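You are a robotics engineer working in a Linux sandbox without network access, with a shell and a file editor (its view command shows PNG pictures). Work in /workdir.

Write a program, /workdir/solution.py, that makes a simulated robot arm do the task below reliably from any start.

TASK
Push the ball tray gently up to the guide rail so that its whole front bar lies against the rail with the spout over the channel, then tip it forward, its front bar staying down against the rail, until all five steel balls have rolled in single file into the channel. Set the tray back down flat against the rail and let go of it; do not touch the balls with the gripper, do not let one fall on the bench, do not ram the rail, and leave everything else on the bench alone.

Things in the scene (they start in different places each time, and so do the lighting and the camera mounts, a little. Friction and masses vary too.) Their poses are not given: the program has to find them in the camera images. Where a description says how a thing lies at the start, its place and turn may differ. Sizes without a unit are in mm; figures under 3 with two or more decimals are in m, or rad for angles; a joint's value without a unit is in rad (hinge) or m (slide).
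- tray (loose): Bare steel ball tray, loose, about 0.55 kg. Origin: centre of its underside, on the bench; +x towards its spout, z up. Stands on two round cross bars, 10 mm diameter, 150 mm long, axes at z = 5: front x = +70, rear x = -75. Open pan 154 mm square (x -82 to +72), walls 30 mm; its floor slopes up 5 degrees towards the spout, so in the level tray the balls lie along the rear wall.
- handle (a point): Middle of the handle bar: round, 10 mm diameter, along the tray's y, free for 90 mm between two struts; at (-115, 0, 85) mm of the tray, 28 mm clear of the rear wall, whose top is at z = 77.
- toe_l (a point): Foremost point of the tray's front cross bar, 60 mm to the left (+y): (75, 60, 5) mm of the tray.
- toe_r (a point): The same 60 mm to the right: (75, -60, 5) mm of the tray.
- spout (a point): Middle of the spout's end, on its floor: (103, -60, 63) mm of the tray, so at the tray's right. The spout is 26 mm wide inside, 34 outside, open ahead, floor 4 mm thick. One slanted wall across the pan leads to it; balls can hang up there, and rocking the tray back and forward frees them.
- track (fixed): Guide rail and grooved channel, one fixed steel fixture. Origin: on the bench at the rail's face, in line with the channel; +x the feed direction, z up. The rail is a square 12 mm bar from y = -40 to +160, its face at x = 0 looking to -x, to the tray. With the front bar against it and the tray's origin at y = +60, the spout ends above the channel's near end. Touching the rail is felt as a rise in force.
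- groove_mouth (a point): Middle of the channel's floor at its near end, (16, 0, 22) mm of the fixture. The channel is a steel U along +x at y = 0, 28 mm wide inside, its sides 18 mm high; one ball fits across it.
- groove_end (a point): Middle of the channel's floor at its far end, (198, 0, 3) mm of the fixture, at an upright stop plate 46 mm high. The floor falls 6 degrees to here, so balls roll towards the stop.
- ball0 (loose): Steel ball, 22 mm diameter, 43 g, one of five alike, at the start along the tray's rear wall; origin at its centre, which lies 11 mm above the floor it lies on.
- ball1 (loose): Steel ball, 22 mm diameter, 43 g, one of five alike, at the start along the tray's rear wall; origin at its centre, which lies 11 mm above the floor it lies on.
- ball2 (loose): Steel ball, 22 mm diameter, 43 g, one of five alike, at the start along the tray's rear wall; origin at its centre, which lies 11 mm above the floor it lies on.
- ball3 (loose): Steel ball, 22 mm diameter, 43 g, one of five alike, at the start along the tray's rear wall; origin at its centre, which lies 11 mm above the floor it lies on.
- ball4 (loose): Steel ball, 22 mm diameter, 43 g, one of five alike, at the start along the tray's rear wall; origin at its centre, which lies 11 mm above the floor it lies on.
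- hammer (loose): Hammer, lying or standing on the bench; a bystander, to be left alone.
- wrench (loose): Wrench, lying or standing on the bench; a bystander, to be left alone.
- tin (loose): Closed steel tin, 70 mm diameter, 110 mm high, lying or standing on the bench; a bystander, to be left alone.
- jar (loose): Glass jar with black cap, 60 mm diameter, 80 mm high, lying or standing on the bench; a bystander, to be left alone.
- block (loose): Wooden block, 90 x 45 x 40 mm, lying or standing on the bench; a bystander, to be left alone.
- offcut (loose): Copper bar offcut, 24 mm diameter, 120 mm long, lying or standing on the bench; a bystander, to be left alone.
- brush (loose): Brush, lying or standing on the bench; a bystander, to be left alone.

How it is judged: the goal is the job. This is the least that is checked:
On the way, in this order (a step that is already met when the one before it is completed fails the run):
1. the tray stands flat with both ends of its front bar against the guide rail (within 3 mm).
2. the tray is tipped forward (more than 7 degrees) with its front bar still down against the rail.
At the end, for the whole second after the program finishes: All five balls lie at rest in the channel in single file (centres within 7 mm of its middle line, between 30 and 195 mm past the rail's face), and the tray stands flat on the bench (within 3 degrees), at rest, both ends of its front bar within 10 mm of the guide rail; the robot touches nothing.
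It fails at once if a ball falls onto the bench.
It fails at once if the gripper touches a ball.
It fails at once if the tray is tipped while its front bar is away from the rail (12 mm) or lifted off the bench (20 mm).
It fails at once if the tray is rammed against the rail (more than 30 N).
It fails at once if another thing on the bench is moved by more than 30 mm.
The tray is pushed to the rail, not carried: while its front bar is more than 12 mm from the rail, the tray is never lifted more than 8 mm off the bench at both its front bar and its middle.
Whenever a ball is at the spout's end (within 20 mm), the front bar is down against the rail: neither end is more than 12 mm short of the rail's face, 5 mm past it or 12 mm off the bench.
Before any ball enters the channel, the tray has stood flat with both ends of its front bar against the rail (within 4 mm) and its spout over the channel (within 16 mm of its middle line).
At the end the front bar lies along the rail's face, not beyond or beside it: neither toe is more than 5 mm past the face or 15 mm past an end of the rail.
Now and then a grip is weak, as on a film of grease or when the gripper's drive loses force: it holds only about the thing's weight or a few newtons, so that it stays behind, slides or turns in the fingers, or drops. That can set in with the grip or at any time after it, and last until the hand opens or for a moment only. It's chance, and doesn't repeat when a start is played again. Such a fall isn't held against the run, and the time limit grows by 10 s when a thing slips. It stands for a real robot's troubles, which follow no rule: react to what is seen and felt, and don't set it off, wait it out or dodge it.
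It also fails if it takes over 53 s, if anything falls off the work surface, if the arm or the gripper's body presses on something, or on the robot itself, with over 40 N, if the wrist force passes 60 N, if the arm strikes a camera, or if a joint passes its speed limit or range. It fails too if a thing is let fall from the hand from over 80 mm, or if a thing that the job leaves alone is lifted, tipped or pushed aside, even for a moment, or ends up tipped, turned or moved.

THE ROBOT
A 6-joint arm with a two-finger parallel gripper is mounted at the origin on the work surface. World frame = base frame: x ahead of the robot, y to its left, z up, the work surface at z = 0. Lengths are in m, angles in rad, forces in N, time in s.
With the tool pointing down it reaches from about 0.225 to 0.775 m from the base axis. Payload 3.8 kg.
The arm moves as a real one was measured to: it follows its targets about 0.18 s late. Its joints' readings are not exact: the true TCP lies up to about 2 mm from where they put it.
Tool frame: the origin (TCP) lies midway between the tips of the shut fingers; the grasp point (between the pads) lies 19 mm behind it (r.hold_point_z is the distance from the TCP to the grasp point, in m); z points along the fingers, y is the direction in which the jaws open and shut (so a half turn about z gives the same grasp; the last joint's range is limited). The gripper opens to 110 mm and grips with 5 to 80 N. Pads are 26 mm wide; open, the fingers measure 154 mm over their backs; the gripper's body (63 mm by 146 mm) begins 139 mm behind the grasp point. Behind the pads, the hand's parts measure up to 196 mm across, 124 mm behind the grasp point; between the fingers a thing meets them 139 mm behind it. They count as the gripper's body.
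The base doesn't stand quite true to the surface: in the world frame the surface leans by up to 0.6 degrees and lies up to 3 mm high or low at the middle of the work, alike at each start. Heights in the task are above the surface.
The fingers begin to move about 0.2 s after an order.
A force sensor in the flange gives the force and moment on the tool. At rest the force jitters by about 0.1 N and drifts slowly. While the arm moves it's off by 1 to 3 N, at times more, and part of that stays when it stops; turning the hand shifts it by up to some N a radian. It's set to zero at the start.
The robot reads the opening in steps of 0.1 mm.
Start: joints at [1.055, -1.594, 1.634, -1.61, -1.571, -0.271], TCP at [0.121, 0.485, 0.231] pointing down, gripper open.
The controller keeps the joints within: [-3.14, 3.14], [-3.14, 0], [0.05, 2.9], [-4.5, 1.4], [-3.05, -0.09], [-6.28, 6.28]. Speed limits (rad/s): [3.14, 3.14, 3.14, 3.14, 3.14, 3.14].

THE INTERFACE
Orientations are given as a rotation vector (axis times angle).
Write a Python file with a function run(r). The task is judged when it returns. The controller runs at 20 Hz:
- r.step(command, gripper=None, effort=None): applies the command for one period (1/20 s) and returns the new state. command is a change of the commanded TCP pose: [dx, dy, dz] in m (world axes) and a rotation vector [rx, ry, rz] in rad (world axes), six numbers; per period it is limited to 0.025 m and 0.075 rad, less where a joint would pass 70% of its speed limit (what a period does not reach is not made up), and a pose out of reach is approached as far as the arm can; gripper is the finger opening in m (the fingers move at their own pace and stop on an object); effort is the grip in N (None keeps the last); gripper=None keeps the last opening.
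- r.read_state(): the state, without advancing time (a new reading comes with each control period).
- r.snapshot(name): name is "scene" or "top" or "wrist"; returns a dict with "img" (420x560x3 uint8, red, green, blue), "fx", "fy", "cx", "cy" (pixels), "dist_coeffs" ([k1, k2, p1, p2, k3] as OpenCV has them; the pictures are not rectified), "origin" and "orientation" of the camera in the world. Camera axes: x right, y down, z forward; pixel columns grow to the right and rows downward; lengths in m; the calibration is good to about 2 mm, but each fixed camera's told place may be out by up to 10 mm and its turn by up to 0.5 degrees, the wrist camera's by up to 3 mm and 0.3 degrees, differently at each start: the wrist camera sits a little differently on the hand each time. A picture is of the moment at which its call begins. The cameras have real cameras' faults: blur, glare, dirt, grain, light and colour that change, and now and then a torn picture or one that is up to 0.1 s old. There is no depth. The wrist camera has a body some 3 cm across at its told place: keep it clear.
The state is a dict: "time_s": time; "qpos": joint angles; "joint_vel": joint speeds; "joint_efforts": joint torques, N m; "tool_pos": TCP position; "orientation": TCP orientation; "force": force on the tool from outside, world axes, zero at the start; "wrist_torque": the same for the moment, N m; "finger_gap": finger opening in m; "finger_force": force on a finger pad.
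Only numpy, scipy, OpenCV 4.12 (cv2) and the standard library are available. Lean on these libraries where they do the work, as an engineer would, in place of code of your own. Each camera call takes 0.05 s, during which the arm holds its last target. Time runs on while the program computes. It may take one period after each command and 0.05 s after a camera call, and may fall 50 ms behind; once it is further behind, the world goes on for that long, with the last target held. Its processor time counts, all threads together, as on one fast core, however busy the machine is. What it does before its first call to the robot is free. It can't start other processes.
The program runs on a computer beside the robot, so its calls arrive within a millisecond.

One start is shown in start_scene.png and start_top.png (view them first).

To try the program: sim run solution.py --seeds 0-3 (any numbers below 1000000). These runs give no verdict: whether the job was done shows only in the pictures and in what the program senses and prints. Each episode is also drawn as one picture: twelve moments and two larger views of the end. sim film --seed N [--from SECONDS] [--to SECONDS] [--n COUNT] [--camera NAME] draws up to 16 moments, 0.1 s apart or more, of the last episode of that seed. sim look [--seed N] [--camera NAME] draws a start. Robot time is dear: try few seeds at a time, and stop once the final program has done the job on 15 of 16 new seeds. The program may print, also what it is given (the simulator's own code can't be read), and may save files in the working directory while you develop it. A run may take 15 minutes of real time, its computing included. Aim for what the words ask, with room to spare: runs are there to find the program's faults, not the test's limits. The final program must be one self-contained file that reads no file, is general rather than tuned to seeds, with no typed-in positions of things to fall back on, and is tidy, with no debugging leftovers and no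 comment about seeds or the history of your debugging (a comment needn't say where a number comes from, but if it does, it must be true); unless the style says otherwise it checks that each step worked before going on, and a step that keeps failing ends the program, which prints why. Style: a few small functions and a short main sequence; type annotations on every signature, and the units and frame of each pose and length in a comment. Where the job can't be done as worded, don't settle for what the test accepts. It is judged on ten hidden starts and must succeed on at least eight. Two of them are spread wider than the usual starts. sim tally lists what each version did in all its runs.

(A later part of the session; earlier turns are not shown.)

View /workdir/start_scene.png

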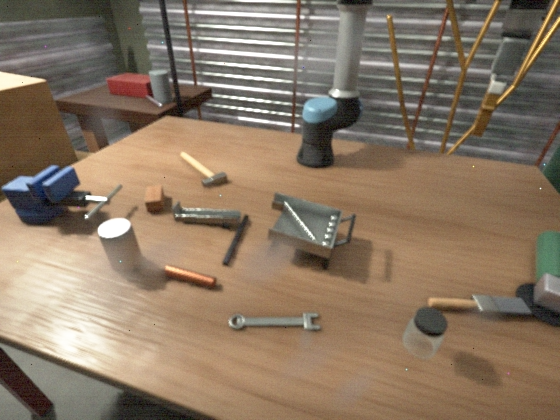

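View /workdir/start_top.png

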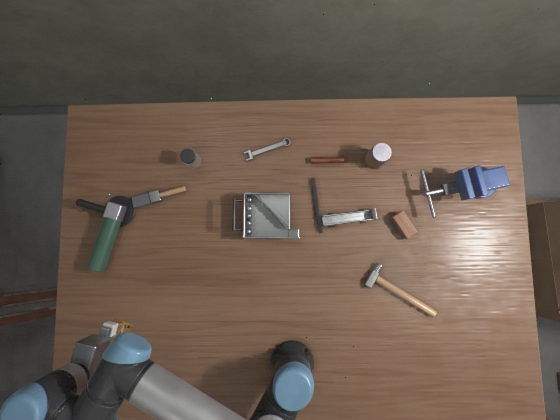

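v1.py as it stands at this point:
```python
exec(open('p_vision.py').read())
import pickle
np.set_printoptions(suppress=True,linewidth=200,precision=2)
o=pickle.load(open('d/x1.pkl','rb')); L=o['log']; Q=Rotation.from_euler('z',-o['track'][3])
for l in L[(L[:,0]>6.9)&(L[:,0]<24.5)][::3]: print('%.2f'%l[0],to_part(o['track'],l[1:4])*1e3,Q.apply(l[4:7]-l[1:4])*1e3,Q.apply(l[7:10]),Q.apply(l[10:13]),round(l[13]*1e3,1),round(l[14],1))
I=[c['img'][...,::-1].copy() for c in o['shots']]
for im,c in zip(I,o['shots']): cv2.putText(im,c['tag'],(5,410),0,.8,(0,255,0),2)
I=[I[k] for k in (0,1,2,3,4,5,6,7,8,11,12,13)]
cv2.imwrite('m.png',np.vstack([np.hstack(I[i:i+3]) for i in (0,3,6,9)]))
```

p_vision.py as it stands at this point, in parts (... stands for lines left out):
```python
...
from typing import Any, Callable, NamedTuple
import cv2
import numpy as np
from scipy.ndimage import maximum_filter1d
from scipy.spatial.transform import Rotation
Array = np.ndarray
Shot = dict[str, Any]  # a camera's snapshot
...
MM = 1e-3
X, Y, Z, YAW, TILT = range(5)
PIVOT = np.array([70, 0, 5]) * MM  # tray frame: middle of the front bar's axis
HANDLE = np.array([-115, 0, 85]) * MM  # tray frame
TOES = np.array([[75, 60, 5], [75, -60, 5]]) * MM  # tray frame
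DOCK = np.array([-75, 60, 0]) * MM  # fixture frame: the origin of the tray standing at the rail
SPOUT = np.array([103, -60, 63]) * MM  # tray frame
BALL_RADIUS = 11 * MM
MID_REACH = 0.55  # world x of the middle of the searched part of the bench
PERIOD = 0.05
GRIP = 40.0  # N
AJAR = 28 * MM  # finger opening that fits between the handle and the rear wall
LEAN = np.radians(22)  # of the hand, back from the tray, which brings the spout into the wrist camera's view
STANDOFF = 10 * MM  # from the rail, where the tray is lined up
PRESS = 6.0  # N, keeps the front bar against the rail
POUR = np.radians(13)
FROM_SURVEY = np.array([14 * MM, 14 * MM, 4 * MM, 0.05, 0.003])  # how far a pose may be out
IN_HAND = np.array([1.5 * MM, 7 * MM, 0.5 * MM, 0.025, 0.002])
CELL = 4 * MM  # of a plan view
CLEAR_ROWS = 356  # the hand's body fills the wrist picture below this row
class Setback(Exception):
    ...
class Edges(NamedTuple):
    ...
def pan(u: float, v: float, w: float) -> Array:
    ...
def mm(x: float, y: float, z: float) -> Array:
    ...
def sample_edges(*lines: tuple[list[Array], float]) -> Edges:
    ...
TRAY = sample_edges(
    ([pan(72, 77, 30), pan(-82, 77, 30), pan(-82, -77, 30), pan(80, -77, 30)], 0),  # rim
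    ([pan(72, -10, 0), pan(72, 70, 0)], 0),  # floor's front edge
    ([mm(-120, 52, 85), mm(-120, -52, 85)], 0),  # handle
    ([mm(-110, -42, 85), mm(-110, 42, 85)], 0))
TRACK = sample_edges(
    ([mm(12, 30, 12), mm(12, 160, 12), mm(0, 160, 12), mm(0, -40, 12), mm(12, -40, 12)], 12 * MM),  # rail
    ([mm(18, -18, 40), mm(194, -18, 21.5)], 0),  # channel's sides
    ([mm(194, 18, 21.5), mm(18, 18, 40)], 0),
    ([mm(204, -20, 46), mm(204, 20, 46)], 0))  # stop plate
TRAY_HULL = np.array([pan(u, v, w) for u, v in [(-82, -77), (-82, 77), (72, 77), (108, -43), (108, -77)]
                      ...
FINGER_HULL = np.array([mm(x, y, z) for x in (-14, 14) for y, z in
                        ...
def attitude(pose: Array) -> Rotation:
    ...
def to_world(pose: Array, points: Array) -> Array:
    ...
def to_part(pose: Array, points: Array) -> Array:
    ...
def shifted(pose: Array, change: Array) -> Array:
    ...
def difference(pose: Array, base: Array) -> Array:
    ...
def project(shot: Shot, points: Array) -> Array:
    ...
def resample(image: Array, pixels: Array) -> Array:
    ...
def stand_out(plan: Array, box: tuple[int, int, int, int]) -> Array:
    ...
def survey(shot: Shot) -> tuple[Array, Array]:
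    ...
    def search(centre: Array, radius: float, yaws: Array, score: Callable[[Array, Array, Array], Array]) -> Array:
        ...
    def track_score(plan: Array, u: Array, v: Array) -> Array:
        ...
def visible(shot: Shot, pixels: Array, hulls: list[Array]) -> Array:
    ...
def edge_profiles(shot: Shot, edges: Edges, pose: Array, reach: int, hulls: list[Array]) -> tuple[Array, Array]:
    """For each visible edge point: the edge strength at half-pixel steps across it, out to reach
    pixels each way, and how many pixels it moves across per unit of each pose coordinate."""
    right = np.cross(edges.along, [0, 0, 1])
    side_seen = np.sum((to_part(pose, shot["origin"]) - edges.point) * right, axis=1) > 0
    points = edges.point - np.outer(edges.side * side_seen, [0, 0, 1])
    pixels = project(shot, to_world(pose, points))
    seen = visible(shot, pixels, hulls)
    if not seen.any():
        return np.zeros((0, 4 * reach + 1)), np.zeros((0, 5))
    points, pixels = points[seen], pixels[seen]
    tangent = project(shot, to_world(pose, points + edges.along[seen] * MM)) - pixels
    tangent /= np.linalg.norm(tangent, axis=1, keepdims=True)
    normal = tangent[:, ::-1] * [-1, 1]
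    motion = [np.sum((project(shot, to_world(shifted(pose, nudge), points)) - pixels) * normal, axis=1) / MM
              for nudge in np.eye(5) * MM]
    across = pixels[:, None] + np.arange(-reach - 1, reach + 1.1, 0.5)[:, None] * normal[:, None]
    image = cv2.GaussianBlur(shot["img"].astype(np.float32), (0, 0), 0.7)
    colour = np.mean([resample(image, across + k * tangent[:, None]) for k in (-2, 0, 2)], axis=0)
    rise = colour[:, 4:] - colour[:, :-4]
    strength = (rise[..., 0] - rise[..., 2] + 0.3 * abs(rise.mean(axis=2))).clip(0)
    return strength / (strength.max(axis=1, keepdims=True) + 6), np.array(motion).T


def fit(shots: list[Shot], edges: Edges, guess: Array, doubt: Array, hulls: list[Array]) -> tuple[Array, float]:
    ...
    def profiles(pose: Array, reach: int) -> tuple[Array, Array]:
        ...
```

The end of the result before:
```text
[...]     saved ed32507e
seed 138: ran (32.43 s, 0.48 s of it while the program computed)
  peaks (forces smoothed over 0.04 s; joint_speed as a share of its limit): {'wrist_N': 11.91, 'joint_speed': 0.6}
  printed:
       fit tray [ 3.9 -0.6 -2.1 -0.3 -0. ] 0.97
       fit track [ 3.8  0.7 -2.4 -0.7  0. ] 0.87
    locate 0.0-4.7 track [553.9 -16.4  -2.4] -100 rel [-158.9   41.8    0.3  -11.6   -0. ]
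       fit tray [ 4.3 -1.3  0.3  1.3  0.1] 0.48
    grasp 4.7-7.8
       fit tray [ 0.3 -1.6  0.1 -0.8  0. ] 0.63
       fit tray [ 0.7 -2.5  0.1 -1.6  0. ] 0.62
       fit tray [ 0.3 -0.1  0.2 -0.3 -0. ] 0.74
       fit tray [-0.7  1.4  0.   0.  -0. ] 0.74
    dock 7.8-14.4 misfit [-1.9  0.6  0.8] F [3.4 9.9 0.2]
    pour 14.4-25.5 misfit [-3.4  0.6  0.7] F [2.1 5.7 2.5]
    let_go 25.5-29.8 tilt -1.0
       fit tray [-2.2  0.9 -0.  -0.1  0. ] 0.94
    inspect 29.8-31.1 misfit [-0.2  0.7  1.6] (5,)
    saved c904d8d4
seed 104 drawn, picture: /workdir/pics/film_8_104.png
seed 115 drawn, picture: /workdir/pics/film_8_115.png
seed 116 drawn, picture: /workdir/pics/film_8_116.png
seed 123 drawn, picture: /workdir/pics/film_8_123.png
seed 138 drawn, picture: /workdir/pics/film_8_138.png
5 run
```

```bash
cd /workdir; cat > v3.py <<'E'
import pickle,sys,cv2,numpy as np
rows=[]
for n in sys.argv[1:]:
    o=pickle.load(open(f'd/r_{n}.pkl','rb')); S=[c for c in o['shots'] if c['stage']=='pour']
    I=[S[k]['img'][90:260,0:260,::-1] for k in (0,1,3,4,8)]+[o['shots'][-1]['img'][50:220,40:560,::-1]]
    rows.append(np.hstack(I))
cv2.imwrite('m.png',np.vstack(rows))
rows=[]
for n in sys.argv[1:]:
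    o=pickle.load(open(f'd/r_{n}.pkl','rb')); rows.append(np.hstack([c['img'][:300,:,::-1] for c in o['shots'][:3]]))
cv2.imwrite('m2.png',np.vstack(rows))
E
python3 v3.py $(grep saved run1.txt | awk '{print $2}')
```

View /workdir/m.png

View /workdir/m2.png

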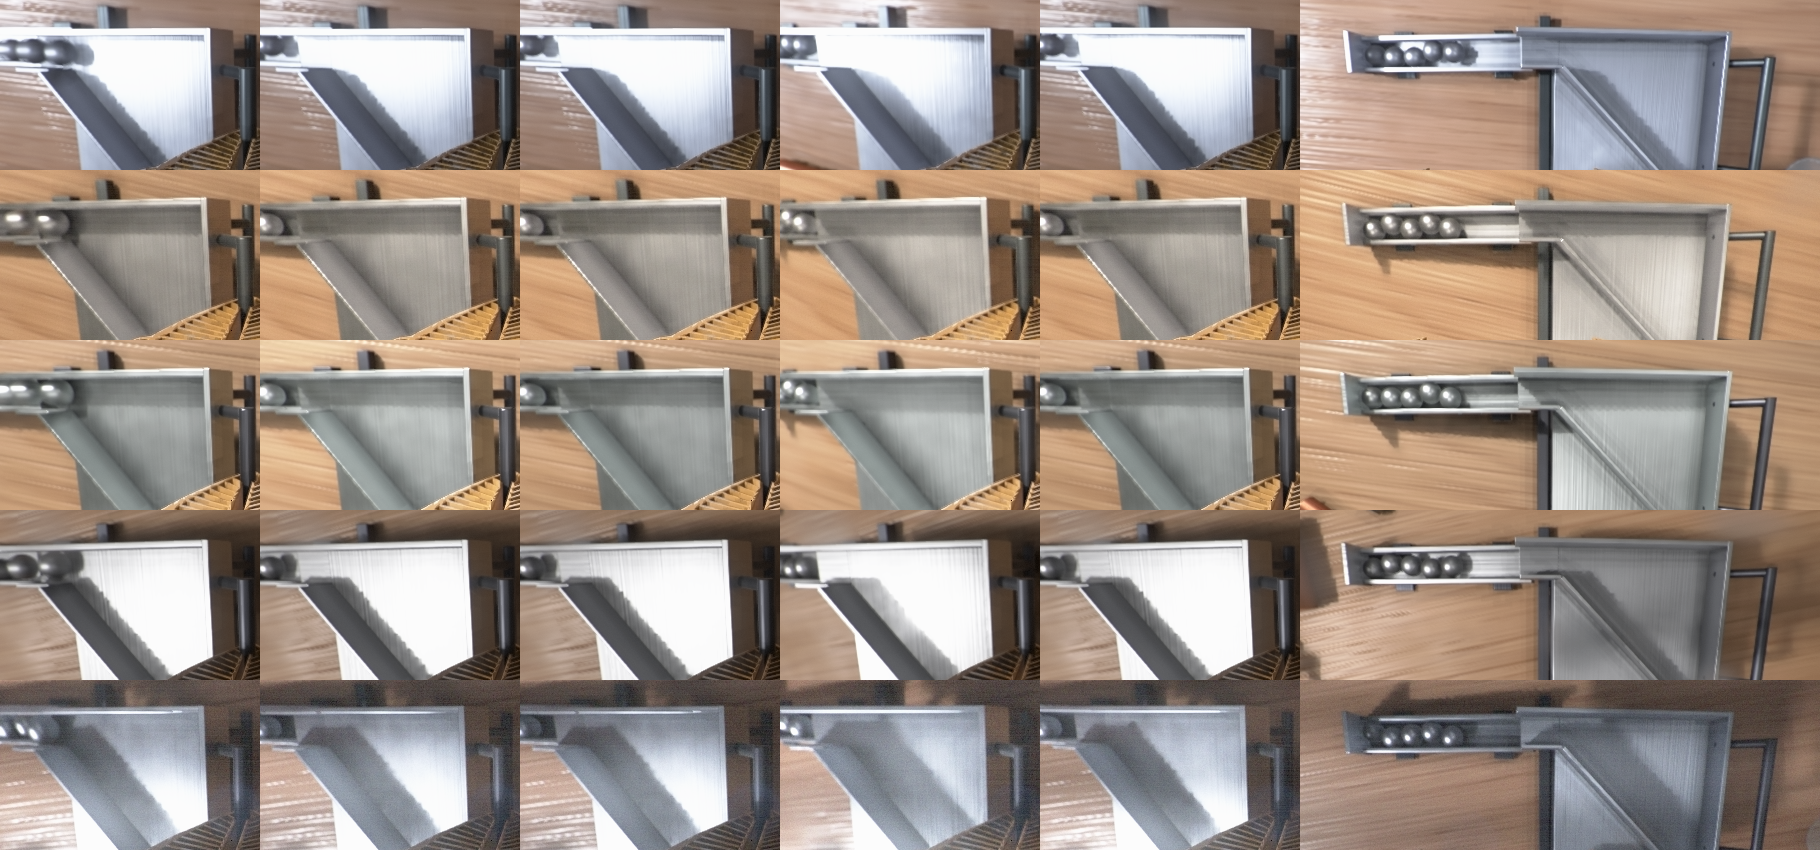

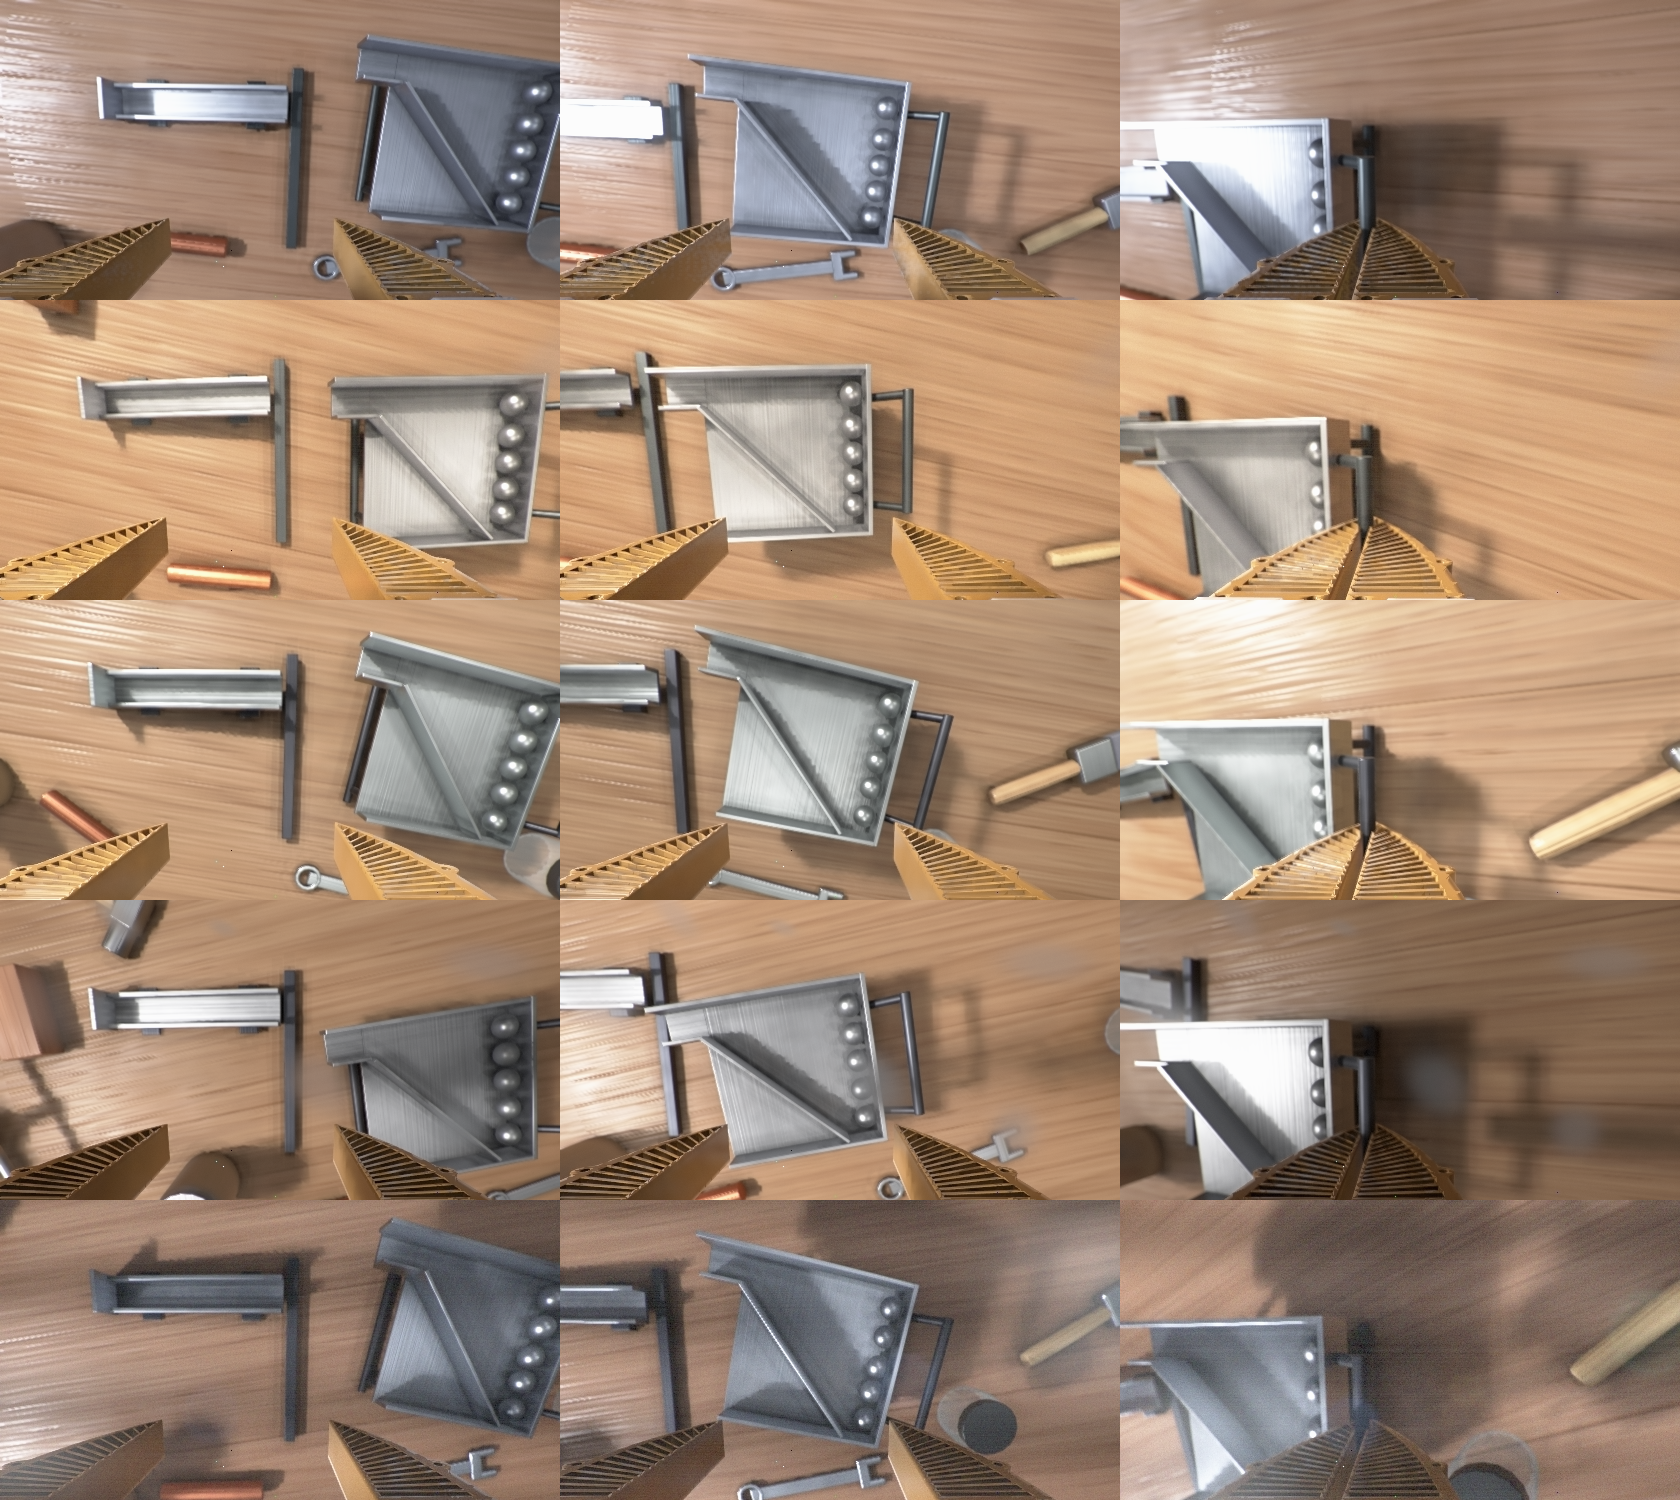

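```bash
cd /workdir; cat > v4.py <<'E'
exec(open('p_vision.py').read())
import pickle,sys
np.set_printoptions(suppress=True,linewidth=200,precision=1)
I=[]
for n in sys.argv[1:]:
    o=pickle.load(open(f'd/r_{n}.pkl','rb')); S=o['shots']; tray=o['tray']; g=o['fits'][1][2].copy(); g[2]=tray[2]
    track,q=fit(S[:2],TRACK,g,FROM_SURVEY*[1,1,.3,1,1],[to_world(tray,TRAY_HULL)])
    end=o['fits'][-1][5]
    print(n,difference(track,o['track'])*1e3,q,difference(end,track)*1e3)
    row=[]
    for c,x0,y0,w in [(S[0],70,50,260),(S[1],0,50,140)]:
        im=cv2.resize(c['img'][y0:y0+210,x0:x0+w,::-1],None,fx=4,fy=4,interpolation=cv2.INTER_CUBIC)
        right = np.cross(TRACK.along, [0, 0, 1]); ss=np.sum((to_part(track, c["origin"]) - TRACK.point) * right, axis=1) > 0
        for u,v in project(c,to_world(track,TRACK.point-np.outer(TRACK.side*ss,[0,0,1]))): cv2.circle(im,(int((u-x0+.5)*4),int((v-y0+.5)*4)),1,(0,0,255))
        row.append(im)
    I.append(np.hstack(row))
cv2.imwrite('m.png',np.vstack(I[:2]))
E
python3 v4.py $(grep saved run1.txt | awk '{print $2}')
```

View /workdir/m.png

```text
4d36392c [ -0.8  -0.7 -10.2  -2.7  -0.3] 0.8202531645569621 [-74.8  62.    1.1  -4.4   1.6]
59dffbef [ 5.1 -1.1 -7.7  0.9 -0.8] 0.8967391304347826 [-75.3  63.7   1.8  -5.9   1.1]
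2f4f7c1c [-0.   0.   0.3 -0.2 -0.2] 0.9592326139088729 [-75.3  61.7   0.9  -2.3   1.8]
ed32507e [-0.1  0.1  0.8  0.  -0.1] 0.9717514124293786 [-75.3  61.3   1.7  -5.2   1.4]
c904d8d4 [-0.  -0.  -0.   0.1 -0. ] 0.8721804511278195 [-74.8  62.2   1.   -6.2   0.2]
```

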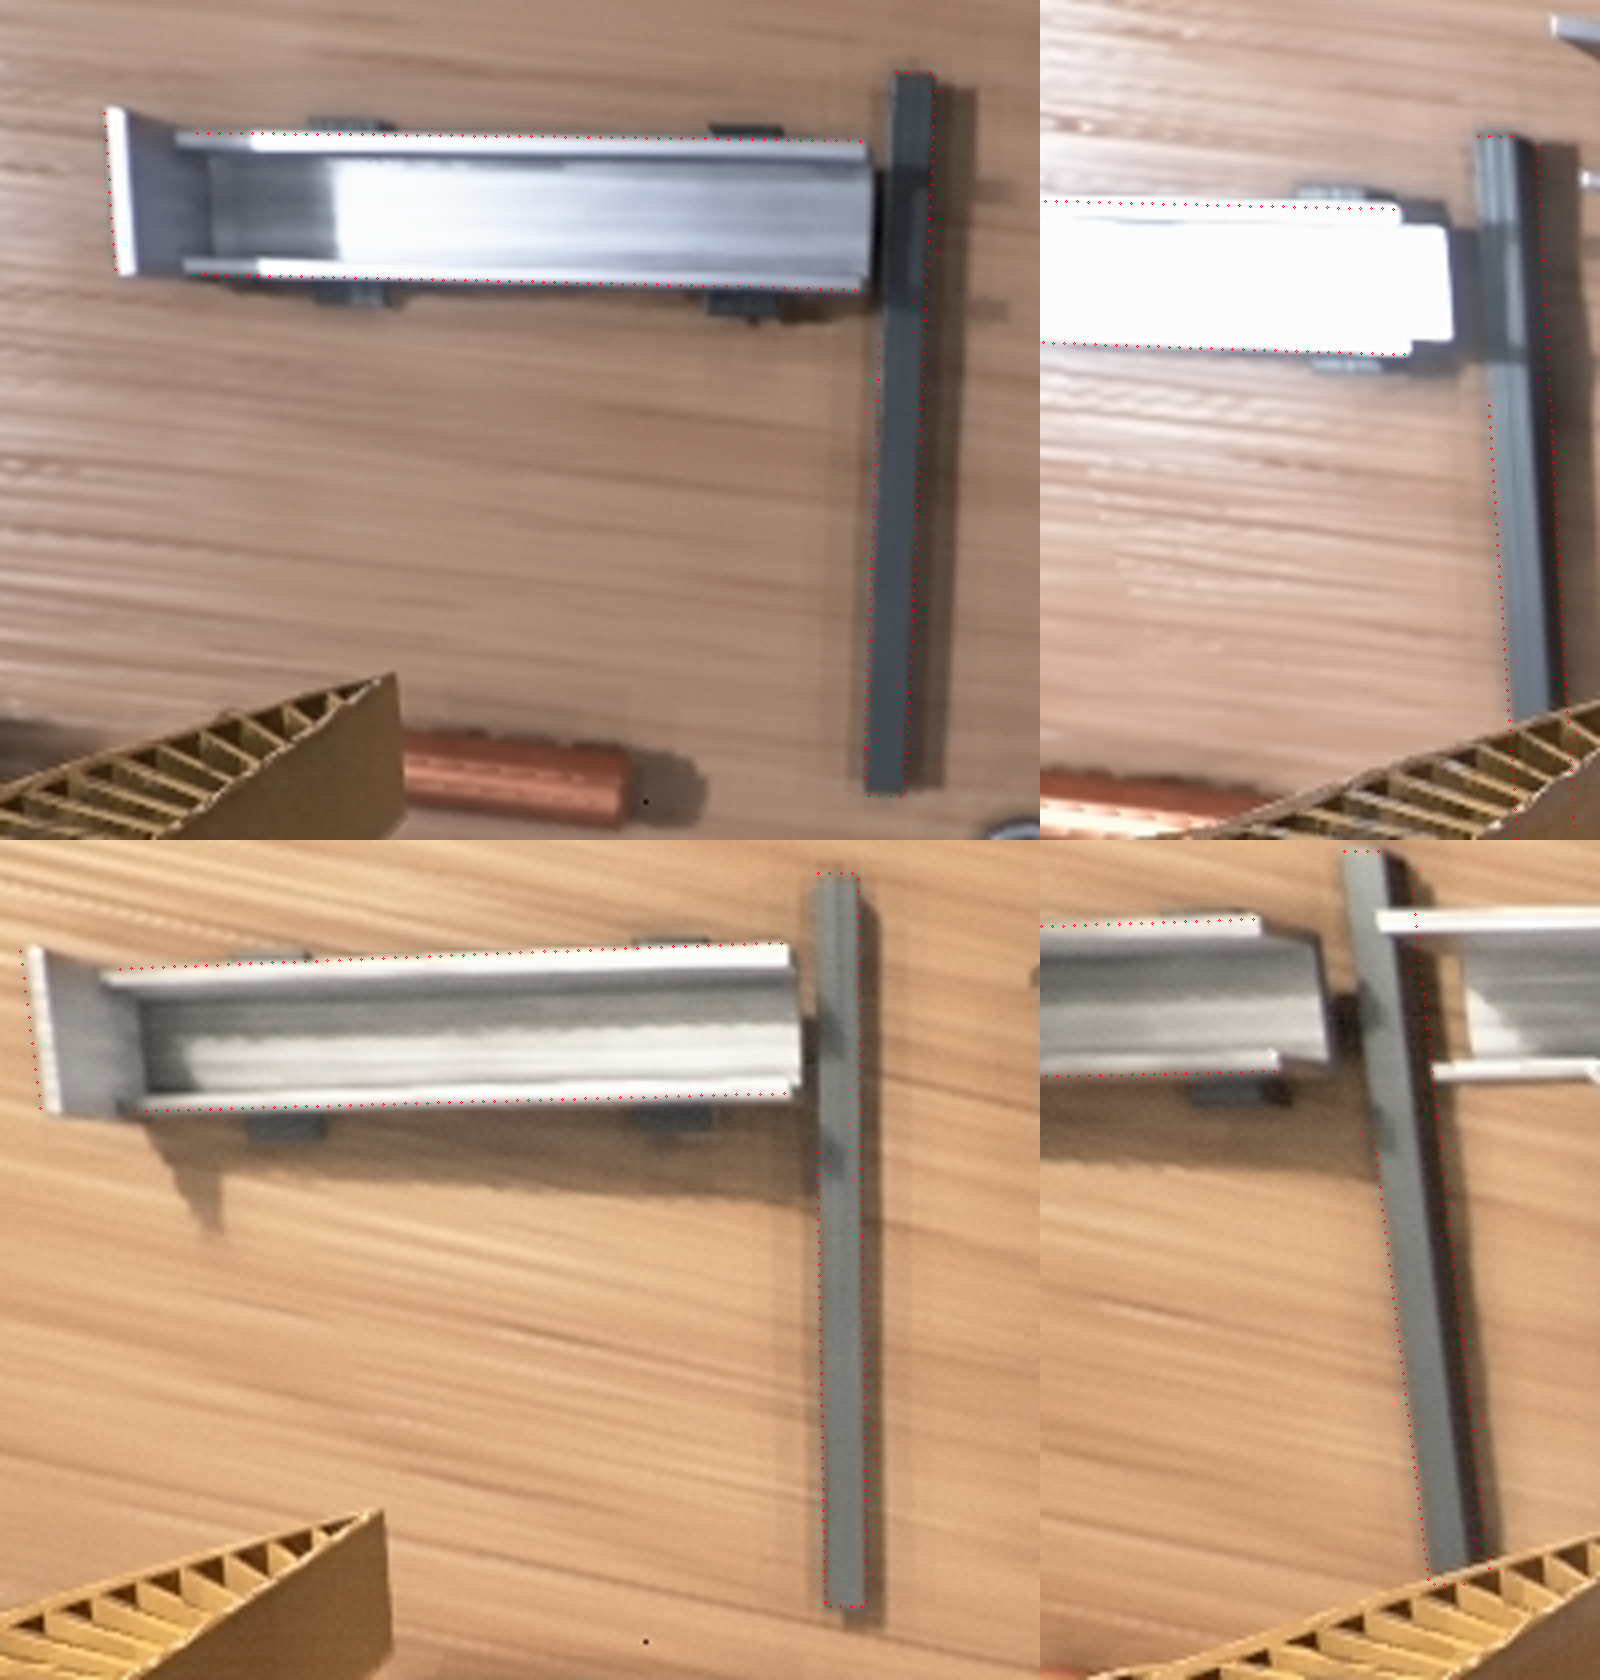

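```bash
cd /workdir; cat > t_var.py <<'E'
import pickle,sys,glob
src=open('p_vision.py').read()
old='''    strength = (rise[..., 0] - rise[..., 2] + 0.3 * abs(rise.mean(axis=2))).clip(0)
'''
V={'raw':old,
'norm':'''    warmth = 200 * (colour[..., 0] - colour[..., 2]) / (colour[..., 0] + colour[..., 2] + 40)
    strength = (warmth[:, 4:] - warmth[:, :-4] + 0.3 * abs(rise.mean(axis=2))).clip(0)
''',
'norm.1':'''    warmth = 200 * (colour[..., 0] - colour[..., 2]) / (colour[..., 0] + colour[..., 2] + 40)
    strength = (warmth[:, 4:] - warmth[:, :-4] + 0.12 * abs(rise.mean(axis=2))).clip(0)
'''}
O=[pickle.load(open(f,'rb')) for f in sorted(glob.glob('d/r_*.pkl'))]
for name,v in V.items():
    exec(src.replace(old,v)); np.set_printoptions(suppress=True,linewidth=200,precision=1); print(name)
    for o in O:
        rng=np.random.default_rng(0); A=[];B=[];C=[]
        for k in range(6):
            d=rng.uniform(-1,1,5)*[.02,.02,0,.05,0]; z=np.array([1,1,0,1,0])
            a,q=fit(o['shots'][:2],TRAY,o['tray']*z+d,FROM_SURVEY,[]); g=o['track']*z+d; g[2]=a[2]
            b,q2=fit(o['shots'][:2],TRACK,g,FROM_SURVEY*[1,1,.3,1,1],[to_world(a,TRAY_HULL)])
            f=o['fits'][3]; c,q3=fit([o['shots'][f[0][0]]],TRAY,shifted(f[2],d*[.1,.5,0,.7,0]),IN_HAND,[])
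            A.append(np.r_[difference(a,o['tray'])[:4]*1e3,q*10]);B.append(np.r_[difference(b,o['track'])[:4]*1e3,q2*10]);C.append(np.r_[difference(c,f[2])[:4]*1e3,q3*10])
        print(*[f'{np.median(x,0)} {np.ptp(x,axis=0)[:4]} |' for x in (A,B,C)])
E
OMP_NUM_THREADS=1 python3 t_var.py
cat > t_ball.py <<'E'
exec(open('p_vision.py').read())
import pickle,sys,glob
def spots(shot,centres):
    light=np.log(cv2.GaussianBlur(shot['img'].astype(np.float32).mean(axis=2),(0,0),1.2)+25)
    px=project(shot,centres); rad=shot['fx']*BALL_RADIUS/np.linalg.norm(centres.reshape(-1,3).mean(0)-shot['origin'])
    a=np.arange(12)*np.pi/6; dirs=np.c_[np.cos(a),np.sin(a)]
    dark=np.array([np.min([resample(light,px+d*rad*f) for f in (.4,.6,.8,1.)],axis=0) for d in dirs])
    return resample(light,px)-np.sort(dark,axis=0)[-2]
x,y=np.mgrid[40:198:1.,-9:9.1:1]; CH=np.dstack([x,y,33-(x-16)*.1045])*MM
u,v=np.mgrid[-20:100:1.,-69:0:1]; PN=np.array([pan(a,b,11) for a,b in zip(u.ravel(),v.ravel())]); ok=(v<-54)|(u+45+(v-73)*113/118<-12)
rows=[]
for f in sorted(glob.glob('d/r_*.pkl')):
    o=pickle.load(open(f,'rb')); row=[]
    for c in (o['shots'][0],o['shots'][-1]):
        W=to_world(o['track'],CH.reshape(-1,3)).reshape(CH.shape); s=spots(c,W)
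        print(f,[round(float(s[(x>a-11)&(x<=a+11)].max()),2) for a in (187,166,145,123,102,80,58)])
        row.append(np.vstack([resample(c['img'],project(c,W)).transpose(1,0,2)[...,::-1],np.dstack([(s.T*500).clip(0,255)]*3).astype(np.uint8),np.zeros((31,158,3),np.uint8)]))
    P=[c for c in o['shots'] if c['stage']=='pour']; out=[]
    for k,c in enumerate(P):
        W=to_world(c['tray'],PN).reshape(*u.shape,3); s=spots(c,W)*ok; out.append(round(float(s.max()),2))
        if k in(0,3): row+=[resample(c['img'],project(c,W)).transpose(1,0,2)[...,::-1],np.dstack([(s.T*500).clip(0,255)]*3).astype(np.uint8)]
    print('   pan',out); rows.append(np.hstack(row[:6]))
cv2.imwrite('m.png',cv2.resize(np.vstack(rows),None,fx=2.2,fy=2.2))
E
python3 t_ball.py
```

View /workdir/m.png

```text
raw
[-0.   0.   0.  -0.2  9.8] [0.  0.  0.  0.3] | [-0.   0.   0.3 -0.1  9.6] [0.  0.  0.1 0.5] | [-0.4 -0.2 -0.3  0.5  9.1] [0.5 0.  0.2 2.2] |
[ 0.  -0.  -0.3 -0.4  8.5] [0.1 0.  0.3 1. ] | [ -0.9  -0.6 -10.3  -3.4   8.2] [0.1 0.1 0.1 0.7] | [ -0.6  -1.9  -0.1 -13.1   8.3] [0.5 0.1 0.3 2.3] |
[ 0.  -0.   0.  -0.6  9.4] [0.  0.  0.  0.8] | [ 5.1 -1.1 -7.8  1.2  9. ] [0.  0.  0.1 0.4] | [-0.2 -0.3 -0.1 -3.5  8.9] [0.5 0.1 0.3 1.8] |
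[ 0.  -0.   0.  -0.3  9.7] [0.  0.  0.1 1. ] | [ 0.  -0.  -0.   0.1  8.7] [0.  0.1 0.1 0.5] | [  0.4  -1.6   0.1 -16.5   6.2] [ 1.4  1.1  0.3 26.1] |
[-0.   0.   0.1 -0.   8.4] [0.  0.  0.1 0.8] | [-0.1  0.1  0.9  0.1  9.5] [0.1 0.1 0.1 0.7] | [ 0.2  1.1 -0.   8.6  9.5] [0.5 0.  0.2 1.9] |
norm
[0.  0.1 0.4 0.3 9.1] [0.1 0.  0.1 0.2] | [-0.4 -0.  -0.1  0.5  8.1] [0.1 0.1 0.1 1. ] | [-0.4 -0.5 -0.3 -1.4  9.1] [0.6 0.1 0.2 2. ] |
[-0.2  0.1  0.2  0.2  8.1] [0.1 0.  0.1 0.6] | [ -1.1  -0.9 -10.2  -2.1   8. ] [0.1 0.1 0.  0.5] | [ -0.5  -2.   -0.  -14.5   8.5] [0.6 0.2 0.3 4.3] |
[0.1 0.2 0.1 2.4 8.6] [0.  0.  0.  0.9] | [ 4.9 -1.2 -7.8  2.9  8.5] [0.  0.  0.1 0.5] | [-0.4 -0.5 -0.  -1.8  8.7] [0.4 0.1 0.2 2.3] |
[ 0.  -0.1 -0.  -1.5  9.8] [0.  0.1 0.1 0.8] | [-0.1 -0.2  0.   1.1  8.2] [0.1 0.1 0.1 0.8] | [  0.9   2.    0.1 -32.6   6.7] [ 1.7  3.7  0.4 23.6] |
[ 0.1 -0.   0.1 -1.8  8.6] [0.1 0.  0.  0.4] | [-0.3  0.   0.9  0.2  9.2] [0.1 0.1 0.1 0.8] | [-0.1  1.   0.2  8.9  8.8] [0.5 0.1 0.2 1.8] |
norm.1
[-0.   0.1  1.   0.7  9. ] [0.  0.  0.1 0.5] | [-0.5 -0.4  0.3  2.4  6.5] [0.3 0.5 2.  1. ] | [-0.7 -0.5 -0.2 -1.6  8.5] [0.6 0.1 0.2 2.4] |
[-0.2  0.2  0.5  1.5  9.2] [0. 0. 0. 1.] | [ -1.1  -0.9 -10.   -1.7   6.3] [0.  0.2 0.1 1. ] | [ -0.9  -2.    0.1 -15.5   5.9] [0.8 0.2 0.3 5.7] |
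[-0.   0.3  0.3  0.1  7.8] [0.  0.1 0.1 1.3] | [ 4.7 -1.2 -7.5  2.7  8.2] [0.1 0.1 0.1 1. ] | [-0.5 -0.7 -0.1 -3.1  8.4] [0.5 0.1 0.2 2.8] |
[ 0.1  0.   0.  -1.3  9.4] [0.  0.1 0.1 1. ] | [-0.2 -0.   0.  -0.2  5.9] [0.1 0.5 0.1 1.6] | [  0.3  -3.1   0.1 -29.6   6.4] [0.8 0.1 0.2 5.3] |
[-0.3 -0.1  0.3 -2.5  9.1] [0.1 0.  0.1 0.5] | [-0.4 -0.1  1.2  0.7  9. ] [0.1 0.1 0.1 1.2] | [-0.5  0.9  0.2  9.4  9. ] [0.5 0.1 0.2 2.6] |
d/r_2f4f7c1c.pkl [-0.02, 0.08, 0.07, 0.04, 0.05, 0.03, 0.02]
d/r_2f4f7c1c.pkl [0.74, 0.79, 0.8, 0.68, 0.73, 0.13, 0.07]
   pan [0.7, 0.09, 0.09, 0.09, 0.1, 0.1, 0.08, 0.09, 0.08]
d/r_4d36392c.pkl [0.09, 0.05, 0.0, 0.0, 0.01, 0.03, 0.03]
d/r_4d36392c.pkl [0.3, 0.8, 0.51, 0.42, 0.7, 0.04, 0.05]
   pan [0.62, 0.0, 0.0, 0.0, 0.0, 0.0, 0.0, 0.0, 0.0]
d/r_59dffbef.pkl [0.0, 0.03, 0.04, 0.03, 0.02, 0.03, 0.03]
d/r_59dffbef.pkl [0.74, 0.58, 0.76, 0.63, 0.7, 0.07, 0.04]
   pan [0.71, 0.1, 0.1, 0.1, 0.19, 0.1, 0.1, 0.1, 0.1]
d/r_c904d8d4.pkl [-0.03, 0.03, 0.06, 0.05, 0.04, 0.04, 0.05]
d/r_c904d8d4.pkl [0.24, 0.81, 0.92, 0.89, 0.83, 0.06, 0.11]
   pan [0.54, 0.1, 0.05, 0.07, 0.07, 0.06, 0.06, 0.04, 0.07]
d/r_ed32507e.pkl [0.03, 0.02, 0.02, 0.01, 0.02, 0.02, 0.03]
d/r_ed32507e.pkl [0.56, 0.93, 0.68, 0.84, 0.86, 0.08, 0.08]
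   pan [0.67, 0.01, 0.02, 0.01, 0.01, 0.01, 0.01, 0.01, 0.01]
```

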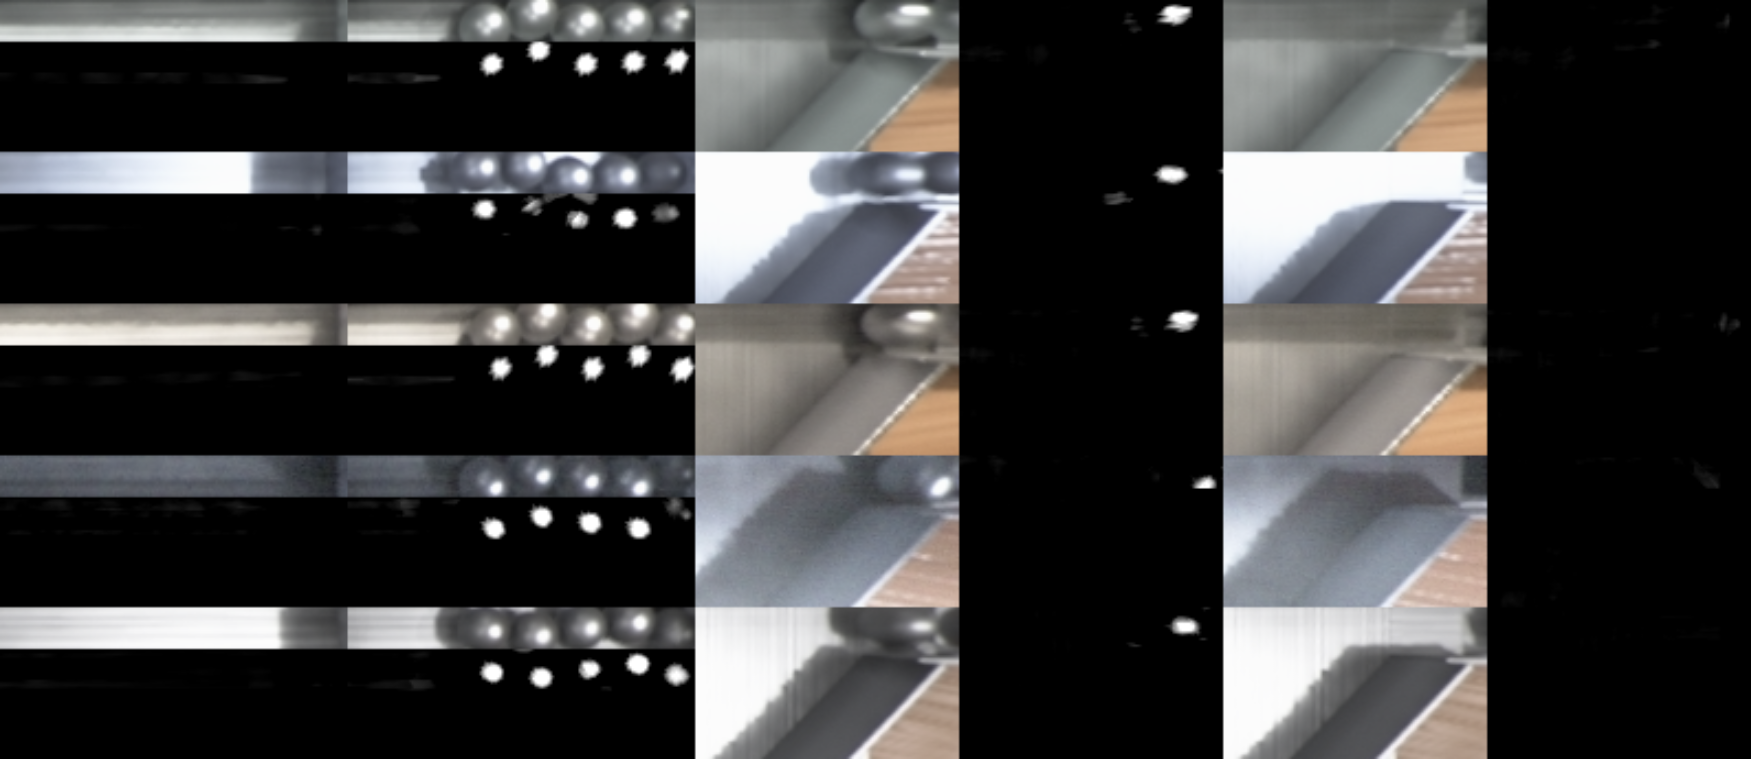

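```bash
cd /workdir; cat > v5.py <<'E'
exec(open('t_ball.py').read().split('rows=[]')[0])
np.set_printoptions(suppress=True,linewidth=200,precision=1)
o=pickle.load(open('d/x1.pkl','rb'))
for c in (o['shots'][0],o['shots'][-1]):
    W=to_world(o['track'],CH.reshape(-1,3)).reshape(CH.shape); s=spots(c,W); print([round(float(s[(x>a-11)&(x<=a+11)].max()),2) for a in (187,166,145,123,102,80,58)])
d=shifted(o['track'],np.r_[DOCK,0,np.radians(13)])
print([float((spots(c,to_world(d,PN).reshape(*u.shape,3))*ok).max()) for c in o['shots'][7:12]])
o=pickle.load(open('d/r_c904d8d4.pkl','rb')); I=[]
for f in o['fits'][2:6]:
    c=o['shots'][f[0][0]]; x0,y0=0,90
    im=cv2.resize(c['img'][y0:y0+220,x0:x0+290,::-1],None,fx=3,fy=3,interpolation=cv2.INTER_CUBIC)
    for a,b in project(c,to_world(f[5],TRAY.point)): cv2.circle(im,(int((a-x0+.5)*3),int((b-y0+.5)*3)),1,(0,255,0))
    I.append(im)
cv2.imwrite('m.png',np.vstack([np.hstack(I[:2]),np.hstack(I[2:])]))
E
python3 v5.py
```

View /workdir/m.png

```text
[-0.03, 0.0, 0.0, 0.01, 0.01, 0.01, 0.02]
[0.21, 0.24, 0.24, 0.18, 0.25, 0.01, 0.0]
[0.15848827362060547, 0.06360006332397461, 0.059514522552490234, 0.05657339096069336, 0.0604400634765625]
```

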